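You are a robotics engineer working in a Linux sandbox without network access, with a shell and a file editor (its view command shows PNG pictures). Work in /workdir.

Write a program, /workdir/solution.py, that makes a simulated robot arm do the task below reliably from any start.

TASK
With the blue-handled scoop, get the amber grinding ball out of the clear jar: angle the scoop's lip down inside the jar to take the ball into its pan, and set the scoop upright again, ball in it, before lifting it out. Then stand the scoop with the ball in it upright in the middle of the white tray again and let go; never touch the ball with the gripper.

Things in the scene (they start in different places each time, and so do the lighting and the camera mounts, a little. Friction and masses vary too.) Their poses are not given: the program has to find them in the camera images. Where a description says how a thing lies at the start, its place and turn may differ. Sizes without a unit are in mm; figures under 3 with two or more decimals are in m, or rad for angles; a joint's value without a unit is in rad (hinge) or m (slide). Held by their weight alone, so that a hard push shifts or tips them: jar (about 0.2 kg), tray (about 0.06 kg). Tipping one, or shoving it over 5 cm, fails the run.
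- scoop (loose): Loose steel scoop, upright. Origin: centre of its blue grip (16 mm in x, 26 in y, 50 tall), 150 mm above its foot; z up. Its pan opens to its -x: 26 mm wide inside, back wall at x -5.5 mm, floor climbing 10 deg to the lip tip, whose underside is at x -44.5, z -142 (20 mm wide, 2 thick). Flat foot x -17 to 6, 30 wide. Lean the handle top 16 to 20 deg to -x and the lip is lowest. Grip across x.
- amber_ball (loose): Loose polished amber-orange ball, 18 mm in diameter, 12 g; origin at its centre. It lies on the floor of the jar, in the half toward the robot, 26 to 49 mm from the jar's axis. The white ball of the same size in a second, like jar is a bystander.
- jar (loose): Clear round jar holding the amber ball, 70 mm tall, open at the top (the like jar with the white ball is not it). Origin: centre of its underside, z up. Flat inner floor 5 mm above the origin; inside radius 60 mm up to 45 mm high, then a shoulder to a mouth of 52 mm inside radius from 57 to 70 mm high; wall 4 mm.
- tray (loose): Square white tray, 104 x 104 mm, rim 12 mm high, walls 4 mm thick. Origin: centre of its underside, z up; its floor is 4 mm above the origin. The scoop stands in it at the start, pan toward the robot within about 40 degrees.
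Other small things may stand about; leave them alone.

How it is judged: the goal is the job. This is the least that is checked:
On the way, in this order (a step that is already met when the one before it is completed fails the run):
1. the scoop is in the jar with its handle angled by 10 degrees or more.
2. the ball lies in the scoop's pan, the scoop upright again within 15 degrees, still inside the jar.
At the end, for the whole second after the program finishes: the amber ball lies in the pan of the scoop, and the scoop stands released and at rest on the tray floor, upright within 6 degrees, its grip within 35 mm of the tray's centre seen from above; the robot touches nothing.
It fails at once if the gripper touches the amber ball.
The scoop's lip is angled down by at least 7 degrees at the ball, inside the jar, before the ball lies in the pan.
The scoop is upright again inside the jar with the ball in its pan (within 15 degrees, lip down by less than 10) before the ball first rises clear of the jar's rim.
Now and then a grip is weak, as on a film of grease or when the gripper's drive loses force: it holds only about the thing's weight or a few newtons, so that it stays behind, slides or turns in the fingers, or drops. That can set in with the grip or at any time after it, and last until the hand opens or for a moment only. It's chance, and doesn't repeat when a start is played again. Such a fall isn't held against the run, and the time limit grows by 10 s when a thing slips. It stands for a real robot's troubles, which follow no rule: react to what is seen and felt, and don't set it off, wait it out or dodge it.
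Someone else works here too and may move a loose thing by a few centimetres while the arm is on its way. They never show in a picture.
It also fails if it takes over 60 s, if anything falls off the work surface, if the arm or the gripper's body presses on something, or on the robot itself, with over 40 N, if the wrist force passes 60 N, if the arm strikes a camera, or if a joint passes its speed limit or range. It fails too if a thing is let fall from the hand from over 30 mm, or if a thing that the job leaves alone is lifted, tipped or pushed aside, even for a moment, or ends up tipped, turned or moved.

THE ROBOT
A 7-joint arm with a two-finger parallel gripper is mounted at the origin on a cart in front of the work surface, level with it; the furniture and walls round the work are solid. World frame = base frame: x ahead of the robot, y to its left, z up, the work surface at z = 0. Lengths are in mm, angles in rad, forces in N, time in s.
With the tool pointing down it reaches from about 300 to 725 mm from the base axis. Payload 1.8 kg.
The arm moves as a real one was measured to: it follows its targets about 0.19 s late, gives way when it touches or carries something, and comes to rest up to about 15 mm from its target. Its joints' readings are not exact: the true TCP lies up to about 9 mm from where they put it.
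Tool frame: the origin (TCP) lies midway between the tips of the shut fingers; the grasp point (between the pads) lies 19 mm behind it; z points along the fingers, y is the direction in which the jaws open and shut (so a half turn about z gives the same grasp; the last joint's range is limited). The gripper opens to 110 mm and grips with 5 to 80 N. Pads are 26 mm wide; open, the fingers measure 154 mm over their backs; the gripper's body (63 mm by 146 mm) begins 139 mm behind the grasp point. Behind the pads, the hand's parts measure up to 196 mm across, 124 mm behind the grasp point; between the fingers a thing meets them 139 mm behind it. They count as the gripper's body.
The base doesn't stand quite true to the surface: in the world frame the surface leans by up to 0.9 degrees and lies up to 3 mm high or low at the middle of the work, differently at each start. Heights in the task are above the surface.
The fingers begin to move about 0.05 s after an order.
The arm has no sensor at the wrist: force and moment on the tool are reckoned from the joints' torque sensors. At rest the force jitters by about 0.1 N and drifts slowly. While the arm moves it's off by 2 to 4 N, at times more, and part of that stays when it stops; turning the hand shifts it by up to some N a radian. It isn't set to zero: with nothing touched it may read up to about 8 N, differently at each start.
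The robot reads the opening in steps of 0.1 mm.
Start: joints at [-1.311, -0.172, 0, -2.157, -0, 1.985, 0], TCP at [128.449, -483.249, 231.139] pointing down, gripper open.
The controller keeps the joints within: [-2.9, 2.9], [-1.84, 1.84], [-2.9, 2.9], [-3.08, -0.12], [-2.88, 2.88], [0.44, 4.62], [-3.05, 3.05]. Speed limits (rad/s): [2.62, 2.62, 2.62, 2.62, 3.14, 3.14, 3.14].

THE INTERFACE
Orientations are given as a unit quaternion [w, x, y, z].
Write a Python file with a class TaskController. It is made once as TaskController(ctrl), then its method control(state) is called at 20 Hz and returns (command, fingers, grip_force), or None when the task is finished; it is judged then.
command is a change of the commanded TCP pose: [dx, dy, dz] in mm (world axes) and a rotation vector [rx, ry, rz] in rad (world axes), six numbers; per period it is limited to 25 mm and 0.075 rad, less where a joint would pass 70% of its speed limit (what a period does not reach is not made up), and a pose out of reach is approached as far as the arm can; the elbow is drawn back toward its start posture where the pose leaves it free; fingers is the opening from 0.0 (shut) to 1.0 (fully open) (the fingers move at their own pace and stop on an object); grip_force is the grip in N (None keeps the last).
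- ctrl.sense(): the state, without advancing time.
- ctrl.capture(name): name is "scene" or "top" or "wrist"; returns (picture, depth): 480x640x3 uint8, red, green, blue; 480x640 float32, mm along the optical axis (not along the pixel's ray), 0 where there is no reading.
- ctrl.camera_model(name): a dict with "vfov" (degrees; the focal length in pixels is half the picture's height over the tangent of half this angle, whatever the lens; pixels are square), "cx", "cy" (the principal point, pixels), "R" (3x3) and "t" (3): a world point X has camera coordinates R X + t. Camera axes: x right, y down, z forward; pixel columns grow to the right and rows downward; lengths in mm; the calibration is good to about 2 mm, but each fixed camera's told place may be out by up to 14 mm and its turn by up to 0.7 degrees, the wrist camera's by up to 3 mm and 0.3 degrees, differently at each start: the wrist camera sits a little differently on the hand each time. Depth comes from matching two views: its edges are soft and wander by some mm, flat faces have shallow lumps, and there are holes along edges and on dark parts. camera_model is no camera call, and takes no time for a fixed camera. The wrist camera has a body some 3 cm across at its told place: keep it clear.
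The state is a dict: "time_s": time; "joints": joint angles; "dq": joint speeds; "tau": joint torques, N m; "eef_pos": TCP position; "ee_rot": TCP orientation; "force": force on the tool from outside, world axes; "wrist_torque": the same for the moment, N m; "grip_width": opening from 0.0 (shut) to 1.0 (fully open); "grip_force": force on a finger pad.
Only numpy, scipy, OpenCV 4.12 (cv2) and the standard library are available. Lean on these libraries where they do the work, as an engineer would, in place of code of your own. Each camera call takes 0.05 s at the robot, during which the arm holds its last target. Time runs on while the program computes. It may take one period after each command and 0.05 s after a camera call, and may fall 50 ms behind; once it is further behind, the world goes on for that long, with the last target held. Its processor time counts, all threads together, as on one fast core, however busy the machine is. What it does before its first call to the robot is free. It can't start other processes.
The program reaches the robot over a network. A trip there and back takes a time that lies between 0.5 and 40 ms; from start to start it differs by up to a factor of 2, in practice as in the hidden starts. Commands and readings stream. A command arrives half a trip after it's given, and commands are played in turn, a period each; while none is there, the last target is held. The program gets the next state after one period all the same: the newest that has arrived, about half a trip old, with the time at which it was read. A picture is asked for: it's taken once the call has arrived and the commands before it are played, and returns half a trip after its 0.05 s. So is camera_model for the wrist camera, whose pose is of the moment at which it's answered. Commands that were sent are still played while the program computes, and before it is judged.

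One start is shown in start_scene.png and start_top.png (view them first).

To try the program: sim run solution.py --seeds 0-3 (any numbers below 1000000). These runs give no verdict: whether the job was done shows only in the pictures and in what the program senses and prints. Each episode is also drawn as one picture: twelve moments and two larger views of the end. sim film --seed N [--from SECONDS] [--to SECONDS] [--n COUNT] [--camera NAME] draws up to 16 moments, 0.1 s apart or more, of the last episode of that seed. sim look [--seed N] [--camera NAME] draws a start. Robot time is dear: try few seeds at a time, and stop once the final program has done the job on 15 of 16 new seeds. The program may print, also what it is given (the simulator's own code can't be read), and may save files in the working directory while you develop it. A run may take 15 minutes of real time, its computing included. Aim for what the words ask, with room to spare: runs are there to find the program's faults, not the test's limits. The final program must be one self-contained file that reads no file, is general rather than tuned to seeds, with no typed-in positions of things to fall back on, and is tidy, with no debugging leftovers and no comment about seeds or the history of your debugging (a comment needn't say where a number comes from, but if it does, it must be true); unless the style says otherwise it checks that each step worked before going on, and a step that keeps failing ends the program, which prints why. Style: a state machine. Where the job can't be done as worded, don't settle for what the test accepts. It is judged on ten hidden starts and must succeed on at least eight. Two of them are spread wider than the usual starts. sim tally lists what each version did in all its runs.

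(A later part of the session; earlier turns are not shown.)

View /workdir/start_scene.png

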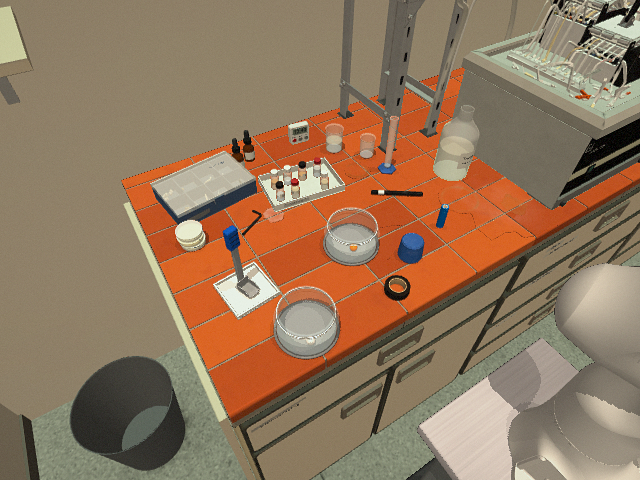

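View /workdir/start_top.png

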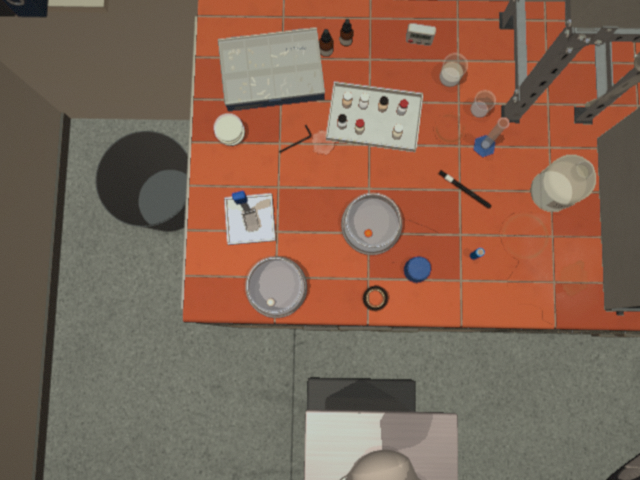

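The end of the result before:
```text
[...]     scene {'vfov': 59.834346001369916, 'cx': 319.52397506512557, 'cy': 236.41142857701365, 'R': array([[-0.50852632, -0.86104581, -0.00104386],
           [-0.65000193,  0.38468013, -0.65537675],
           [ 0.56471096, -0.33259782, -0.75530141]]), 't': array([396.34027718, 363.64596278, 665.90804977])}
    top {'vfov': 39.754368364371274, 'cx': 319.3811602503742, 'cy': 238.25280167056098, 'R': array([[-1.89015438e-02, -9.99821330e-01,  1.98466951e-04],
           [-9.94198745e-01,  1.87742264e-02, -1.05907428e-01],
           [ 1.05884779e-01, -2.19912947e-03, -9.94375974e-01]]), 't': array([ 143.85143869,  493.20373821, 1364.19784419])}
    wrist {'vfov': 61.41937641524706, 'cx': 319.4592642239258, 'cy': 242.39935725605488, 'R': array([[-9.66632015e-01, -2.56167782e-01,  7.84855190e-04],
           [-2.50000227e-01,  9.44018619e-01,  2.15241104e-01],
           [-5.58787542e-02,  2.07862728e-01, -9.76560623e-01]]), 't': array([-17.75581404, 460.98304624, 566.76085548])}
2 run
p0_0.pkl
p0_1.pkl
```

```bash
cd /workdir; cat > util.py <<'E'
import numpy as np, cv2, pickle
from scipy.spatial.transform import Rotation as Rot
np.set_printoptions(precision=2,suppress=True,linewidth=160)
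def cloud(depth,m):
    f=240/np.tan(np.radians(m['vfov'])/2)
    v,u=np.mgrid[:480,:640]
    P=np.dstack([(u-m['cx'])/f*depth,(v-m['cy'])/f*depth,depth])
    return (P-m['t'])@m['R']
def hmap(W,d,lo=-10,hi=100):
    z=np.clip((W[...,2]-lo)/(hi-lo),0,1)
    c=cv2.applyColorMap((z*255).astype(np.uint8),cv2.COLORMAP_TURBO); c[d==0]=0
    return c
def q2R(q): return Rot.from_quat([q[1],q[2],q[3],q[0]]).as_matrix()
E
python3 -c "
from util import *
o=pickle.load(open('d/p0_0.pkl','rb'))
rows=[]
for n in ('scene','top'):
    (im,d),m=o[n]; W=cloud(d,m); print(n,-m['R'].T@m['t'])
    rows.append(np.hstack([im[...,::-1],hmap(W,d),hmap(W,d,0,600)]))
cv2.imwrite('m.png',np.vstack(rows))
(im,d),m=o['wrist'];R=q2R(o['st']['ee_rot']);c=-m['R'].T@m['t']
print(R,R.T@(c-o['st']['eef_pos']),m['R']@R)
(im,d),m=o['scene'];W=cloud(d,m)
for p in [(470,60),(600,128),(555,203),(480,125),(620,30),(560,20),(390,145),(345,113),(233,418),(125,180),(465,110),(392,120),(520,255)]: print(p,W[p[1],p[0]])
"
```

View /workdir/m.png

```text
scene [ 61.87 422.86 741.7 ]
top [ 348.61  137.57 1408.73]
[[ 0.26 -0.97  0.  ]
 [-0.97 -0.26 -0.  ]
 [ 0.    0.   -1.  ]] [  72.02   17.94 -222.12] [[-0.    1.   -0.  ]
 [-0.98 -0.   -0.22]
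 [-0.22  0.    0.98]]
(470, 60) [1087.38 -836.74   -6.09]
(600, 128) [ 406.95 -468.36  225.75]
(555, 203) [ 409.66 -473.34   -0.32]
(480, 125) [ 620.66 -366.55  143.83]
(620, 30) [ 565.5  -684.34  323.62]
(560, 20) [ 61.87 422.86 741.7 ]
(390, 145) [ 825.84 -268.74  -10.7 ]
(345, 113) [1047.81 -254.84  -20.78]
(233, 418) [ 61.87 422.86 741.7 ]
(125, 180) [1089.    442.43  -27.29]
(465, 110) [ 778.99 -496.95   58.11]
(392, 120) [ 61.87 422.86 741.7 ]
(520, 255) [ 341.14 -276.31  -10.86]
```

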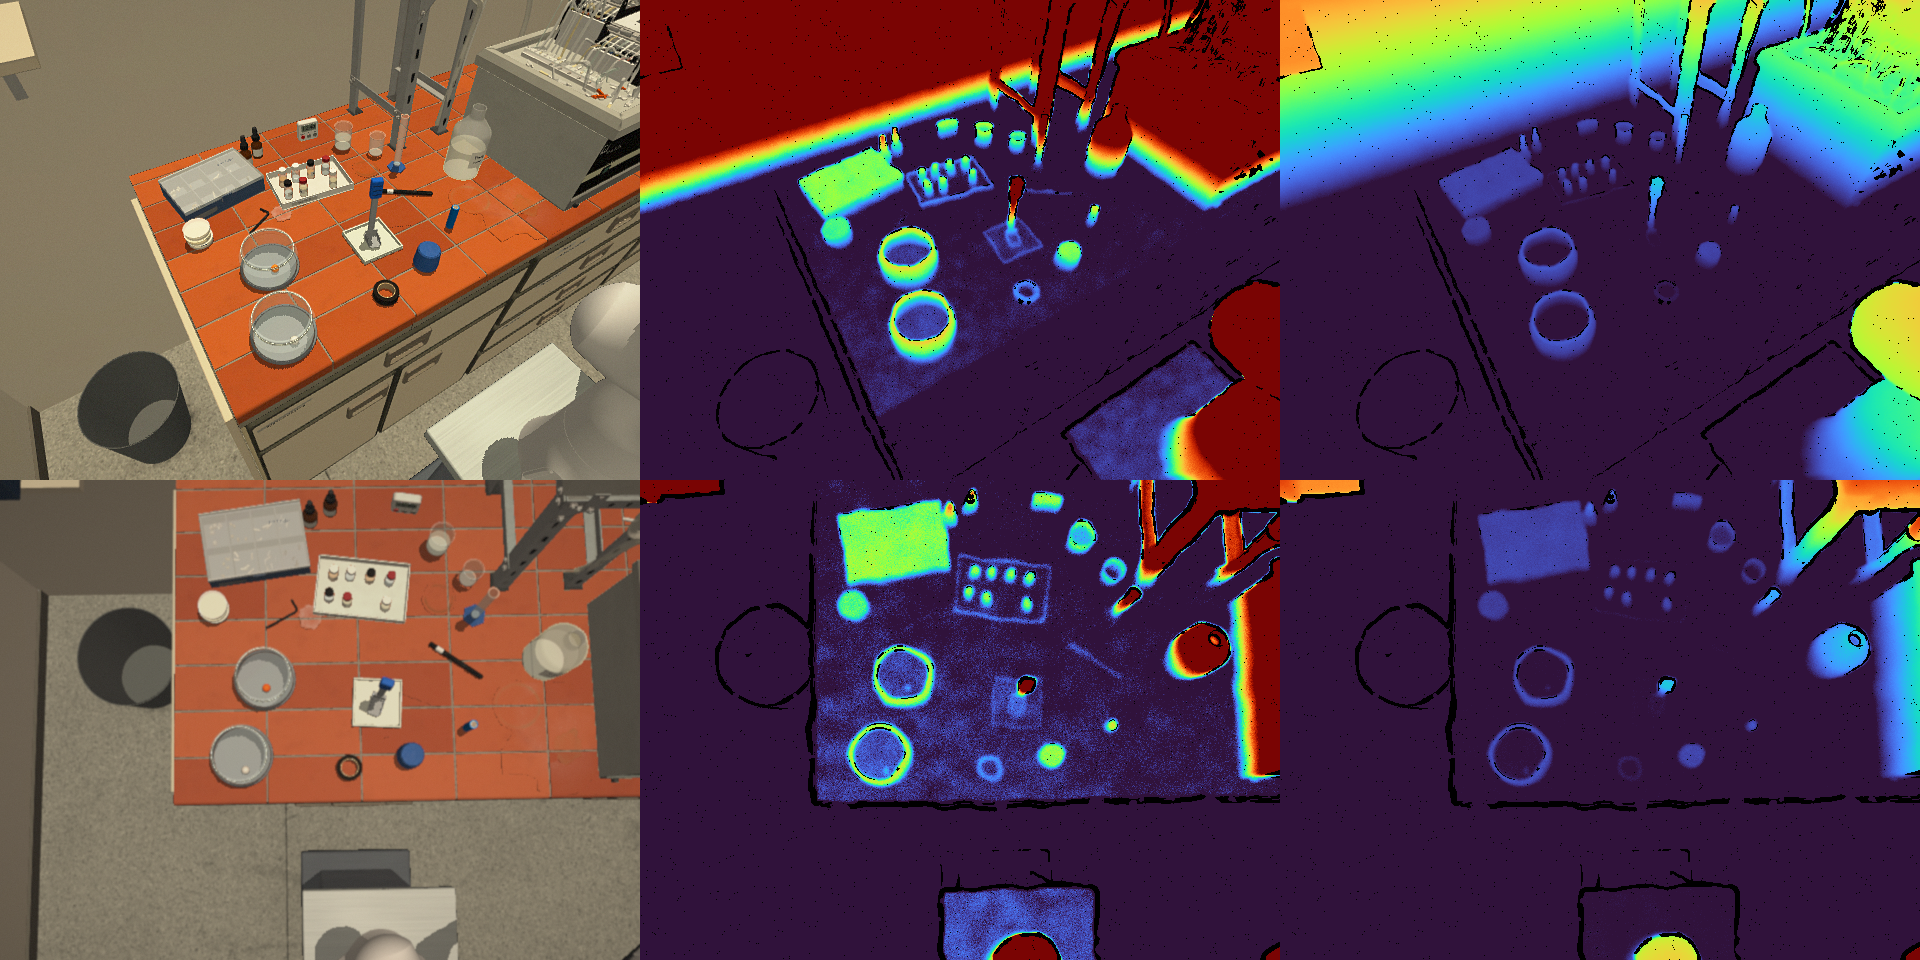

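```bash
cd /workdir; cat > probe1.py <<'E'
import numpy as np, pickle, cv2, os
from scipy.spatial.transform import Rotation as Rot
def cloud(depth,m):
    f=240/np.tan(np.radians(m['vfov'])/2)
    v,u=np.mgrid[:480,:640]
    P=np.dstack([(u-m['cx'])/f*depth,(v-m['cy'])/f*depth,depth])
    return (P-m['t'])@m['R']
def q2R(q): return Rot.from_quat([q[1],q[2],q[3],q[0]])
def down(yaw): return Rot.from_euler('z',yaw)*Rot.from_euler('x',np.pi)
class TaskController:
    def __init__(s, ctrl):
        s.c=ctrl; s.g=None; s.log=[]; s.pics=[]; s.f=1.0; s.tag=''
    def control(s, st):
        s.st=st
        if s.g is None:
            s.p=st['eef_pos'].copy(); s.R=q2R(st['ee_rot']); s.g=s.run()
        p0,R0=s.p.copy(),s.R
        try: next(s.g)
        except StopIteration:
            pickle.dump((s.log,s.pics),open('d/p1.pkl','wb')); return None
        s.log.append((st,s.p.copy(),s.R.as_matrix(),s.tag))
        return np.r_[s.p-p0,(s.R*R0.inv()).as_rotvec()],s.f,40
    def snap(s,n='wrist'):
        a=s.c.capture(n); m=s.c.camera_model(n); s.pics.append((n,a,m,s.c.sense(),s.tag)); return a,m
    def move(s,p,R,T,wait=0):
        p0,R0=s.p.copy(),s.R; rv=(R*R0.inv()).as_rotvec(); n=int(T*20)
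        for i in range(1,n+1):
            u=i/n; u=u*u*(3-2*u)
            s.p=p0+(np.array(p)-p0)*u; s.R=Rot.from_rotvec(rv*u)*R0; yield
        for i in range(int(wait*20)): yield
    def run(s):
        (im,d),m=s.snap('top'); W=cloud(d,m); h=cv2.cvtColor(im,cv2.COLOR_RGB2HSV)
        k=(h[...,0]>100)&(h[...,0]<125)&(h[...,1]>120)&(W[...,2]>120)&(W[...,2]<200)&(d>0)&(W[...,0]<720)
        g=np.median(W[k],0); print(g)
        s.tag='go'
        yield from s.move([400,-150,300],down(-0.4),2)
        yield from s.move([g[0],g[1],300],down(np.pi/2),2.5,1); s.snap()
        yield from s.move([g[0],g[1],215],down(np.pi/2),1,1); s.snap()
        s.tag='steps'
        for ax in range(3):
            e=np.eye(3)[ax]
            yield from s.move(s.p+e*20,s.R,2,.6)
            yield from s.move(s.p-e*20,s.R,2,.6)
        s.snap()
        s.tag='jar'
        yield from s.move([545,260,260],down(np.pi/2),2,1); s.snap()
        yield from s.move([545,260,160],down(np.pi/2),1,1); s.snap()
        s.tag='tilt'
        yield from s.move([505,260,160],Rot.from_euler('y',-.32)*down(np.pi/2),1,1); s.snap()
        s.tag='dither'
        p=s.p.copy()
        for i in range(80):
            s.p=p+[-i*.3,0,0]; yield
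E
sim run probe1.py --seeds 1; python3 -c "
from util import *
log,pics=pickle.load(open('d/p1.pkl','rb'))
for i,(st,p,R,tag) in enumerate(log):
    if i%4==0: print(tag,'%.2f'%st['time_s'],p,st['eef_pos']-p,np.degrees(Rot.from_matrix(q2R(st['ee_rot'])@R.T).as_rotvec()),st['force'])
rows=[]
for n,(im,d),m,st,tag in pics[1:]:
    rows.append(np.vstack([im[...,::-1],hmap(cloud(d,m),d,-10,190 if tag in('go','steps') else 80)]))
cv2.imwrite('m.png',np.hstack(rows[:3]));cv2.imwrite('m2.png',np.hstack(rows[3:]))
print(log[-1][0]['joints'])
"
```

View /workdir/m.png

View /workdir/m2.png

```text
seed 1: ran (36.2 s)
  peaks (forces smoothed over 0.04 s; joint_speed as a share of its limit): {'wrist_N': 1.13, 'joint_speed': 0.29}
  printed:
    [545.07293052   6.44872297 158.65910428]
seed 1 drawn, picture: /workdir/pics/film_3_1.png
1 run
go 0.00 [ 129.18 -483.15  232.13] [-0.5  -0.62 -0.13] [-0.  -0.  -0.1] [-0.08 -3.47 -1.06]
go 0.27 [ 140.34 -469.42  234.92] [-11.49 -14.29  -2.93] [-0.   -0.   -2.22] [-0.57 -3.12 -1.1 ]
go 0.47 [ 163.71 -440.68  240.78] [-27.74 -40.82  -8.41] [-0.08  0.06 -5.82] [-0.96 -3.24 -0.63]
go 0.67 [ 196.03 -400.92  248.88] [-38.04 -64.42 -13.49] [-0.27  0.31 -8.48] [ 0.39 -3.15 -1.94]
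go 0.87 [ 234.05 -354.15  258.41] [-43.83 -75.67 -14.76] [ -0.29   0.67 -10.1 ] [-0.35 -2.94 -1.64]
go 1.07 [ 274.51 -304.38  268.55] [-45.26 -78.56 -13.72] [ -0.39   0.66 -10.92] [ 1.1  -3.14 -1.99]
go 1.27 [ 314.15 -255.61  278.48] [-43.86 -75.5  -12.6 ] [ -0.59   0.54 -10.92] [ 0.72 -2.28 -1.12]
go 1.47 [ 349.73 -211.84  287.4 ] [-39.36 -67.52 -11.37] [ -0.88   0.32 -10.11] [ 2.06 -1.69 -1.16]
go 1.67 [ 377.98 -177.09  294.48] [-33.06 -54.25 -12.72] [-1.19  0.04 -8.45] [ 1.81 -0.91 -2.3 ]
go 1.87 [ 395.65 -155.35  298.91] [-23.29 -36.85  -9.99] [-1.52 -0.29 -5.83] [ 2.01  0.11 -1.01]
go 2.07 [ 400.17 -149.81  300.  ] [ -8.59 -15.8   -3.47] [-1.74 -0.67 -2.48] [ 1.44 -0.55 -2.31]
go 2.27 [ 404.06 -145.62  300.  ] [-2.11 -7.89 -1.51] [-1.45 -0.85 -3.49] [ 2.22  1.12 -1.29]
go 2.47 [ 412.41 -136.62  300.  ] [ -6.38 -11.82  -2.47] [-0.74 -0.93 -8.35] [ 0.65  0.04 -1.72]
go 2.67 [ 424.32 -123.77  300.  ] [-11.7  -15.04  -2.37] [ -0.07  -1.05 -12.6 ] [ 0.75 -0.24 -1.44]
go 2.87 [ 438.91 -108.04  300.  ] [-16.61 -17.06  -1.82] [  0.16  -0.99 -15.78] [ 1.12  0.76 -0.37]
go 3.07 [455.28 -90.39 300.  ] [-20.83 -18.58  -1.48] [  0.29  -0.84 -18.  ] [ 0.46  2.43 -0.18]
go 3.27 [472.54 -71.78 300.  ] [-23.89 -19.36  -1.3 ] [  0.4   -0.67 -19.26] [-0.39  2.19 -0.56]
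go 3.47 [489.8  -53.16 300.  ] [-25.47 -19.14  -1.18] [  0.5   -0.52 -19.56] [ 0.46  3.21 -0.72]
go 3.67 [506.17 -35.51 300.  ] [-25.42 -17.82  -1.17] [  0.57  -0.43 -18.9 ] [-1.14  4.1  -0.26]
go 3.87 [520.75 -19.78 300.  ] [-23.57 -15.42  -1.29] [  0.64  -0.41 -17.27] [-2.34  4.45 -0.5 ]
go 4.07 [532.66  -6.93 300.  ] [-19.88 -11.83  -1.53] [  0.7   -0.46 -14.68] [-2.3   5.86 -1.72]
go 4.27 [541.01   2.07 300.  ] [-14.41  -7.    -1.89] [  0.76  -0.57 -11.12] [-3.94  4.81 -0.7 ]
go 4.47 [544.9    6.26 300.  ] [-7.3  -0.89 -2.27] [ 0.8 -0.7 -6.6] [-4.47  3.5  -1.33]
go 4.67 [545.07   6.45 300.  ] [-0.43  4.67 -2.64] [ 0.82 -0.81 -2.39] [-4.78  4.67 -0.74]
go 4.87 [545.07   6.45 300.  ] [ 2.09  5.57 -2.8 ] [ 0.83 -0.85 -1.19] [-4.06  4.53  0.11]
go 5.07 [545.07   6.45 300.  ] [ 2.46  4.98 -2.49] [ 0.84 -0.89 -1.  ] [-4.37  4.16 -0.03]
go 5.27 [545.07   6.45 300.  ] [ 2.5   4.99 -2.39] [ 0.84 -0.9  -0.96] [-4.37  4.93  0.29]
go 5.47 [545.07   6.45 300.  ] [ 2.48  5.1  -2.33] [ 0.84 -0.9  -0.92] [-4.46  4.68  0.49]
go 5.78 [545.07   6.45 294.84] [2.5 5.1 2.9] [ 0.85 -0.91 -0.89] [-4.47  4.48  0.43]
go 5.98 [545.07   6.45 276.05] [ 2.43  5.13 20.75] [ 0.86 -0.81 -0.87] [-5.87  4.51  0.88]
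go 6.18 [545.07   6.45 251.15] [ 0.16  5.05 36.09] [ 0.89  0.09 -0.86] [-4.84  4.33  0.23]
go 6.38 [545.07   6.45 228.28] [ 0.71  4.84 35.5 ] [ 0.91  0.45 -0.87] [-4.38  4.    0.59]
go 6.58 [545.07   6.45 215.62] [ 0.62  4.8  21.47] [ 0.89  0.68 -0.84] [-3.19  5.11 -0.37]
go 6.78 [545.07   6.45 215.  ] [-0.6   4.74  4.15] [ 0.86  0.89 -0.81] [-3.33  4.74 -0.3 ]
go 6.98 [545.07   6.45 215.  ] [-1.45  4.74  0.25] [ 0.85  0.98 -0.8 ] [-2.53  5.5  -0.05]
go 7.18 [545.07   6.45 215.  ] [-1.1   4.8   0.33] [ 0.86  0.92 -0.79] [-2.8   4.85 -0.51]
go 7.38 [545.07   6.45 215.  ] [-1.06  4.78  0.34] [ 0.86  0.92 -0.79] [-2.82  4.83 -0.16]
go 7.58 [545.07   6.45 215.  ] [-1.05  4.78  0.36] [ 0.86  0.91 -0.79] [-3.03  4.78 -0.13]
steps 7.90 [545.39   6.45 215.  ] [-1.38  4.79  0.36] [ 0.86  0.91 -0.78] [-2.87  4.84 -0.08]
steps 8.10 [546.7    6.45 215.  ] [-2.66  4.77  0.36] [ 0.86  0.91 -0.78] [-2.85  4.72  0.1 ]
steps 8.30 [548.78   6.45 215.  ] [-4.53  4.72  0.41] [ 0.85  0.88 -0.78] [-3.06  4.68  0.14]
steps 8.50 [551.4    6.45 215.  ] [-6.74  4.67  0.52] [ 0.84  0.81 -0.77] [-3.26  4.79  0.23]
steps 8.70 [554.32   6.45 215.  ] [-9.14  4.6   0.61] [ 0.83  0.72 -0.77] [-4.07  4.7   0.14]
steps 8.90 [557.31   6.45 215.  ] [-11.15   4.57   0.25] [ 0.83  0.67 -0.76] [-4.58  4.9   0.65]
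steps 9.10 [560.11   6.45 215.  ] [-11.27   4.57   0.16] [ 0.83  0.62 -0.75] [-4.39  4.15 -0.66]
steps 9.30 [562.49   6.45 215.  ] [-10.31   4.6    0.03] [ 0.84  0.54 -0.74] [-4.72  5.39 -0.44]
steps 9.50 [564.21   6.45 215.  ] [-8.97  4.62 -0.13] [ 0.85  0.48 -0.73] [-4.24  4.28 -0.45]
steps 9.70 [565.04   6.45 215.  ] [-7.35  4.65 -0.24] [ 0.86  0.42 -0.73] [-4.18  5.24  0.25]
steps 9.90 [565.07   6.45 215.  ] [-5.83  4.69 -0.34] [ 0.87  0.39 -0.73] [-5.73  4.92 -0.22]
steps 10.10 [565.07   6.45 215.  ] [-5.29  4.7  -0.4 ] [ 0.87  0.38 -0.73] [-5.63  4.54 -0.52]
steps 10.30 [565.07   6.45 215.  ] [-5.23  4.7  -0.37] [ 0.86  0.38 -0.72] [-5.4   4.42 -0.44]
steps 10.50 [564.75   6.45 215.  ] [-4.89  4.71 -0.36] [ 0.86  0.37 -0.72] [-5.38  4.42 -0.28]
steps 10.70 [563.45   6.45 215.  ] [-3.59  4.71 -0.37] [ 0.86  0.38 -0.72] [-5.25  4.42 -0.27]
steps 10.90 [561.37   6.45 215.  ] [-1.51  4.69 -0.36] [ 0.86  0.38 -0.73] [-5.12  4.38 -0.28]
steps 11.10 [558.74   6.45 215.  ] [ 1.11  4.71 -0.35] [ 0.86  0.37 -0.72] [-5.15  4.44 -0.36]
steps 11.30 [555.82   6.45 215.  ] [ 4.03  4.74 -0.36] [ 0.85  0.38 -0.72] [-5.13  4.31 -0.55]
steps 11.50 [552.84   6.45 215.  ] [ 7.02  4.78 -0.37] [ 0.85  0.38 -0.72] [-4.97  4.25 -0.43]
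steps 11.70 [550.04   6.45 215.  ] [ 9.28  4.8  -0.94] [ 0.85  0.45 -0.71] [-4.84  3.89 -0.68]
steps 11.90 [547.65   6.45 215.  ] [ 9.67  4.79 -2.02] [ 0.84  0.61 -0.71] [-3.76  3.53 -1.14]
steps 12.10 [545.93   6.45 215.  ] [ 8.73  4.76 -1.97] [ 0.83  0.67 -0.71] [-3.08  3.2  -0.68]
steps 12.30 [545.11   6.45 215.  ] [ 7.14  4.72 -1.56] [ 0.82  0.7  -0.71] [-3.09  4.07  0.06]
steps 12.50 [545.07   6.45 215.  ] [ 5.54  4.67 -1.41] [ 0.81  0.73 -0.71] [-3.34  4.18  0.3 ]
steps 12.70 [545.07   6.45 215.  ] [ 4.96  4.67 -1.42] [ 0.81  0.74 -0.71] [-3.56  4.69  0.88]
steps 12.90 [545.07   6.45 215.  ] [ 4.89  4.64 -1.48] [ 0.81  0.75 -0.71] [-3.54  4.77  0.81]
steps 13.10 [545.07   6.77 215.  ] [ 4.87  4.33 -1.48] [ 0.81  0.75 -0.71] [-3.51  4.54  0.77]
steps 13.30 [545.07   8.07 215.  ] [ 4.88  3.14 -1.48] [ 0.81  0.75 -0.7 ] [-3.61  4.84  0.95]
steps 13.50 [545.07  10.15 215.  ] [ 4.86  1.88 -1.48] [ 0.81  0.75 -0.61] [-3.33  4.84  1.33]
steps 13.70 [545.07  12.78 215.  ] [ 4.83  0.85 -1.48] [ 0.81  0.75 -0.45] [-3.35  4.46 -0.16]
steps 13.90 [545.07  15.7  215.  ] [ 4.77  0.07 -1.47] [ 0.81  0.75 -0.22] [-3.81  5.08 -1.54]
steps 14.10 [545.07  18.68 215.  ] [ 4.68 -0.51 -1.49] [0.8  0.76 0.03] [-3.97  4.62 -1.05]
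steps 14.30 [545.07  21.48 215.  ] [ 4.6  -0.78 -1.48] [0.8  0.76 0.29] [-4.05  4.2  -1.13]
steps 14.50 [545.07  23.87 215.  ] [ 4.49 -0.64 -1.49] [0.8  0.76 0.46] [-4.77  4.27 -1.64]
steps 14.70 [545.07  25.59 215.  ] [ 4.39  0.04 -1.48] [0.8  0.76 0.49] [-3.76  4.56 -1.16]
steps 14.90 [545.07  26.41 215.  ] [ 4.31  1.11 -1.48] [0.79 0.76 0.49] [-4.14  5.05 -1.2 ]
steps 15.10 [545.07  26.45 215.  ] [ 4.24  2.24 -1.48] [0.79 0.77 0.49] [-4.29  3.5  -0.69]
steps 15.30 [545.07  26.45 215.  ] [ 4.23  2.56 -1.48] [0.79 0.77 0.49] [-4.44  3.7  -1.06]
steps 15.50 [545.07  26.45 215.  ] [ 4.23  2.6  -1.47] [0.79 0.77 0.49] [-4.14  3.47 -1.14]
steps 15.70 [545.07  26.13 215.  ] [ 4.22  3.06 -1.48] [0.79 0.77 0.5 ] [-4.46  3.34 -1.27]
steps 15.90 [545.07  24.83 215.  ] [ 4.22  4.42 -1.48] [0.79 0.77 0.5 ] [-4.61  3.63 -1.3 ]
steps 16.10 [545.07  22.74 215.  ] [ 4.22  6.43 -1.49] [0.79 0.77 0.49] [-4.55  3.55 -1.04]
steps 16.30 [545.07  20.12 215.  ] [ 4.28  7.69 -1.49] [0.79 0.77 0.35] [-4.83  4.75 -1.12]
steps 16.50 [545.07  17.2  215.  ] [ 4.4   8.43 -1.48] [0.79 0.76 0.12] [-4.57  4.69 -1.12]
steps 16.70 [545.07  14.22 215.  ] [ 4.5   9.08 -1.48] [ 0.79  0.76 -0.12] [-5.35  5.14 -0.08]
steps 16.90 [545.07  11.41 215.  ] [ 4.6   9.47 -1.48] [ 0.79  0.76 -0.37] [-4.5   5.44 -0.76]
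steps 17.10 [545.07   9.03 215.  ] [ 4.68  9.51 -1.48] [ 0.79  0.76 -0.6 ] [-4.65  5.49 -0.58]
steps 17.30 [545.07   7.31 215.  ] [ 4.75  9.1  -1.48] [ 0.76  0.76 -0.79] [-4.6   5.76 -0.3 ]
steps 17.50 [545.07   6.49 215.  ] [ 4.78  8.3  -1.5 ] [ 0.74  0.76 -0.88] [-3.73  5.66 -0.94]
steps 17.70 [545.07   6.45 215.  ] [ 4.81  7.44 -1.48] [ 0.73  0.75 -0.89] [-4.03  6.11 -1.15]
steps 17.90 [545.07   6.45 215.  ] [ 4.82  7.32 -1.48] [ 0.73  0.75 -0.89] [-3.99  6.44 -0.95]
steps 18.10 [545.07   6.45 215.  ] [ 4.82  7.31 -1.49] [ 0.73  0.75 -0.89] [-3.92  6.46 -0.82]
steps 18.30 [545.07   6.45 215.32] [ 4.83  7.31 -1.79] [ 0.73  0.75 -0.89] [-4.    6.36 -0.73]
steps 18.50 [545.07   6.45 216.62] [ 4.83  7.32 -3.07] [ 0.73  0.75 -0.88] [-4.23  6.25 -0.68]
steps 18.70 [545.07   6.45 218.71] [ 4.94  7.32 -4.58] [ 0.74  0.69 -0.88] [-3.7   6.11 -0.9 ]
steps 18.90 [545.07   6.45 221.33] [ 5.26  7.31 -5.81] [ 0.74  0.54 -0.88] [-3.58  4.51 -1.1 ]
steps 19.10 [545.07   6.45 224.25] [ 5.66  7.33 -6.77] [ 0.75  0.34 -0.88] [-3.49  3.72 -1.67]
steps 19.30 [545.07   6.45 227.23] [ 6.13  7.32 -7.53] [ 0.75  0.11 -0.87] [-3.24  3.81 -1.93]
steps 19.50 [545.07   6.45 230.04] [ 6.6   7.33 -8.03] [ 0.76 -0.13 -0.87] [-3.35  3.28 -1.56]
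steps 19.70 [545.07   6.45 232.42] [ 7.04  7.35 -8.18] [ 0.77 -0.36 -0.86] [-4.75  3.46 -1.62]
steps 19.90 [545.07   6.45 234.14] [ 7.42  7.36 -7.94] [ 0.78 -0.56 -0.86] [-4.21  3.16 -2.52]
steps 20.10 [545.07   6.45 234.96] [ 7.69  7.36 -7.24] [ 0.78 -0.72 -0.86] [-4.57  3.47 -2.75]
steps 20.30 [545.07   6.45 235.  ] [ 7.61  7.38 -6.26] [ 0.78 -0.75 -0.85] [-4.56  3.53 -2.87]
steps 20.50 [545.07   6.45 235.  ] [ 7.64  7.32 -5.98] [ 0.78 -0.76 -0.86] [-4.27  3.79 -3.05]
steps 20.70 [545.07   6.45 235.  ] [ 7.63  7.3  -5.98] [ 0.78 -0.76 -0.86] [-4.2   3.63 -2.77]
steps 20.90 [545.07   6.45 234.68] [ 7.63  7.26 -5.65] [ 0.78 -0.76 -0.86] [-4.19  3.36 -2.87]
steps 21.10 [545.07   6.45 233.38] [ 7.62  7.25 -4.36] [ 0.78 -0.76 -0.86] [-4.26  3.41 -2.76]
steps 21.30 [545.07   6.45 231.29] [ 7.63  7.2  -2.27] [ 0.78 -0.76 -0.86] [-4.21  3.51 -2.77]
steps 21.50 [545.07   6.45 228.67] [7.62 7.17 0.35] [ 0.78 -0.76 -0.87] [-4.35  3.53 -2.51]
steps 21.70 [545.07   6.45 225.75] [7.63 7.13 3.27] [ 0.78 -0.76 -0.87] [-4.23  3.47 -2.54]
steps 21.90 [545.07   6.45 222.77] [6.85 7.06 5.36] [ 0.78 -0.66 -0.88] [-4.25  3.9  -1.23]
steps 22.10 [545.07   6.45 219.96] [4.74 6.99 5.79] [ 0.77 -0.37 -0.88] [-3.54  4.39 -0.85]
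steps 22.30 [545.07   6.45 217.58] [2.76 6.9  5.63] [ 0.76 -0.07 -0.89] [-3.23  4.12  0.13]
steps 22.50 [545.07   6.45 215.86] [1.28 6.85 5.01] [ 0.76  0.2  -0.89] [-3.5   4.51  0.43]
steps 22.70 [545.07   6.45 215.04] [0.21 6.79 4.03] [ 0.75  0.4  -0.9 ] [-3.53  5.22  0.32]
steps 22.90 [545.07   6.45 215.  ] [-0.4   6.76  3.03] [ 0.75  0.52 -0.9 ] [-2.74  5.31  0.78]
steps 23.10 [545.07   6.45 215.  ] [-0.53  6.75  2.82] [ 0.75  0.55 -0.9 ] [-3.15  5.61  1.03]
steps 23.30 [545.07   6.45 215.  ] [-0.54  6.76  2.81] [ 0.75  0.55 -0.9 ] [-3.08  5.75  0.96]
jar 23.62 [545.07  10.51 215.72] [-0.53  2.68  2.09] [ 0.75  0.55 -0.9 ] [-3.07  5.67  1.09]
jar 23.82 [545.07  27.03 218.65] [ -0.53 -13.57  -0.83] [ 0.75  0.55 -0.88] [-2.83  5.01  1.29]
jar 24.02 [545.06  53.43 223.34] [ -0.78 -31.82  -5.52] [ 0.73  0.55 -0.1 ] [-4.46  3.32 -1.25]
jar 24.22 [545.05  86.67 229.24] [ -1.4  -42.17 -10.59] [0.69 0.48 0.4 ] [-3.51  3.76 -1.73]
jar 24.42 [545.04 123.72 235.81] [ -0.02 -45.93 -11.6 ] [ 0.71 -0.16  0.59] [-4.13  3.61 -0.75]
jar 24.62 [545.03 161.53 242.52] [  0.96 -46.49 -10.22] [ 0.87 -0.9   0.65] [-3.85  3.55 -0.71]
jar 24.82 [545.02 197.06 248.83] [ -0.4  -43.75  -9.16] [ 1.05 -0.97  0.66] [-3.88  3.09 -1.64]
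jar 25.02 [545.01 227.27 254.19] [ -1.48 -36.87  -8.07] [ 1.29 -0.86  0.64] [-3.23  4.03 -0.46]
jar 25.22 [545.   249.11 258.07] [ -1.9  -26.64  -6.38] [ 1.37 -0.76  0.64] [-4.31  5.33 -0.12]
jar 25.42 [545.   259.53 259.92] [ -1.62 -12.52  -4.04] [ 1.39 -0.69  0.62] [-4.34  3.6  -0.24]
jar 25.62 [545. 260. 260.] [-0.68  1.61 -1.91] [ 1.4  -0.62  0.61] [-3.65  3.82 -1.33]
jar 25.82 [545. 260. 260.] [ 0.41  5.48 -1.74] [ 1.41 -0.55  0.6 ] [-3.22  4.62 -0.8 ]
jar 26.02 [545. 260. 260.] [ 1.36  4.16 -1.8 ] [ 1.35 -0.54  0.45] [-3.03  4.38 -1.05]
jar 26.22 [545. 260. 260.] [ 1.64  3.71 -1.72] [ 1.29 -0.57  0.41] [-3.45  4.45 -1.49]
jar 26.42 [545. 260. 260.] [ 1.67  3.71 -1.74] [ 1.23 -0.6   0.42] [-3.49  4.17 -1.59]
jar 26.73 [545.   260.   253.93] [1.86 3.43 4.3 ] [ 1.16 -0.63  0.4 ] [-3.46  4.06 -1.34]
jar 26.93 [545.   260.   231.83] [ 1.79  3.23 25.2 ] [ 1.09 -0.54  0.39] [-3.48  3.85 -1.19]
jar 27.13 [545.   260.   202.52] [-0.5   1.95 42.5 ] [0.69 0.36 0.36] [-3.51  3.13 -0.03]
jar 27.33 [545.   260.   175.62] [ 0.16  2.31 41.34] [0.6  0.67 0.32] [-3.26  4.6   0.13]
jar 27.53 [545.   260.   160.72] [-0.19  2.51 24.67] [0.56 0.92 0.29] [-4.72  4.89 -0.52]
jar 27.73 [545. 260. 160.] [-1.4   2.09  4.23] [0.47 1.14 0.27] [-3.63  5.12  0.22]
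jar 27.93 [545. 260. 160.] [-1.94  1.66 -0.3 ] [0.39 1.21 0.26] [-3.35  5.84  0.05]
jar 28.13 [545. 260. 160.] [-1.52  1.7  -0.24] [0.37 1.13 0.27] [-3.08  5.46 -0.03]
jar 28.33 [545. 260. 160.] [-1.39  1.5  -0.27] [0.32 1.1  0.26] [-2.74  5.18 -0.33]
jar 28.53 [545. 260. 160.] [-1.31  1.33 -0.31] [0.27 1.08 0.25] [-3.06  5.   -0.21]
tilt 28.85 [542.57 260.   160.  ] [ 1.23  1.1  -0.36] [0.21 2.17 0.25] [-2.92  5.06 -0.77]
tilt 29.05 [533.73 260.   160.  ] [12.52  3.19 -0.57] [0.43 5.62 0.33] [-2.17  5.16 -0.61]
tilt 29.25 [522.01 260.   160.  ] [26.51  7.19 -3.86] [0.54 7.86 0.35] [-3.57  4.49 -0.93]
tilt 29.45 [511.25 260.   160.  ] [29.87  9.53 -5.  ] [0.27 7.85 0.3 ] [-3.02  4.05 -0.88]
tilt 29.65 [505.29 260.   160.  ] [22.48  8.57 -4.07] [-0.01  5.49  0.22] [-4.34  4.22 -0.84]
tilt 29.85 [505. 260. 160.] [ 9.27  5.5  -3.98] [-0.18  2.23  0.16] [-4.17  4.8  -2.16]
tilt 30.05 [505. 260. 160.] [ 2.67  2.   -3.37] [-0.27  1.37  0.09] [-5.51  4.36 -0.97]
tilt 30.25 [505. 260. 160.] [ 2.58  1.73 -2.46] [-0.25  1.21  0.09] [-4.8   5.59 -1.69]
tilt 30.45 [505. 260. 160.] [ 2.66  1.71 -2.43] [-0.26  1.2   0.08] [-4.67  5.91 -1.96]
tilt 30.65 [505. 260. 160.] [ 2.69  1.69 -2.42] [-0.27  1.19  0.08] [-4.59  5.94 -1.74]
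dither 30.97 [504.4 260.  160. ] [ 3.35  1.64 -2.38] [-0.28  1.17  0.08] [-4.55  5.94 -1.82]
dither 31.17 [503.2 260.  160. ] [ 4.54  1.6  -2.41] [-0.28  1.17  0.07] [-4.65  5.88 -1.86]
dither 31.37 [502. 260. 160.] [ 5.17  1.83 -2.81] [-0.3   1.2   0.06] [-4.49  5.21 -1.81]
dither 31.57 [500.8 260.  160. ] [ 5.26  2.13 -3.18] [-0.32  1.23  0.07] [-4.99  4.49 -1.45]
dither 31.77 [499.6 260.  160. ] [ 5.23  2.27 -3.15] [-0.32  1.22  0.08] [-5.01  4.8  -2.03]
dither 31.97 [498.4 260.  160. ] [ 5.23  2.27 -3.06] [-0.33  1.22  0.07] [-5.14  5.52 -1.68]
dither 32.17 [497.2 260.  160. ] [ 5.22  2.21 -3.05] [-0.33  1.22  0.07] [-5.13  5.45 -1.58]
dither 32.37 [496. 260. 160.] [ 5.21  2.2  -3.06] [-0.34  1.22  0.07] [-4.84  5.01 -1.61]
dither 32.57 [494.8 260.  160. ] [ 5.21  2.2  -3.04] [-0.34  1.22  0.07] [-5.31  4.97 -1.35]
dither 32.77 [493.6 260.  160. ] [ 5.19  2.2  -3.05] [-0.35  1.22  0.07] [-5.6   4.86 -0.82]
dither 32.97 [492.4 260.  160. ] [ 5.19  2.18 -3.04] [-0.35  1.22  0.07] [-4.95  4.77 -0.5 ]
dither 33.17 [491.2 260.  160. ] [ 5.18  2.16 -3.04] [-0.35  1.22  0.07] [-5.3   4.52 -0.95]
dither 33.37 [490. 260. 160.] [ 5.18  2.17 -3.02] [-0.36  1.22  0.06] [-4.97  4.21 -0.83]
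dither 33.57 [488.8 260.  160. ] [ 5.19  2.16 -3.02] [-0.36  1.22  0.06] [-5.52  4.33 -1.04]
dither 33.77 [487.6 260.  160. ] [ 5.18  2.14 -3.03] [-0.36  1.22  0.06] [-4.53  4.43 -1.58]
dither 33.97 [486.4 260.  160. ] [ 5.2   2.12 -3.02] [-0.36  1.22  0.06] [-4.69  4.17 -1.93]
dither 34.17 [485.2 260.  160. ] [ 5.21  2.1  -3.  ] [-0.37  1.22  0.06] [-4.13  4.48 -1.94]
dither 34.37 [484. 260. 160.] [ 5.23  2.06 -3.  ] [-0.37  1.22  0.06] [-4.38  3.81 -1.12]
dither 34.57 [482.8 260.  160. ] [ 5.26  2.04 -2.98] [-0.37  1.21  0.05] [-4.59  4.26 -0.72]
dither 34.77 [481.6 260.  160. ] [ 5.26  2.03 -2.99] [-0.37  1.21  0.05] [-4.45  4.   -1.39]
[ 0.49 -0.15  0.07 -2.42 -0.26  2.51 -0.82]
```

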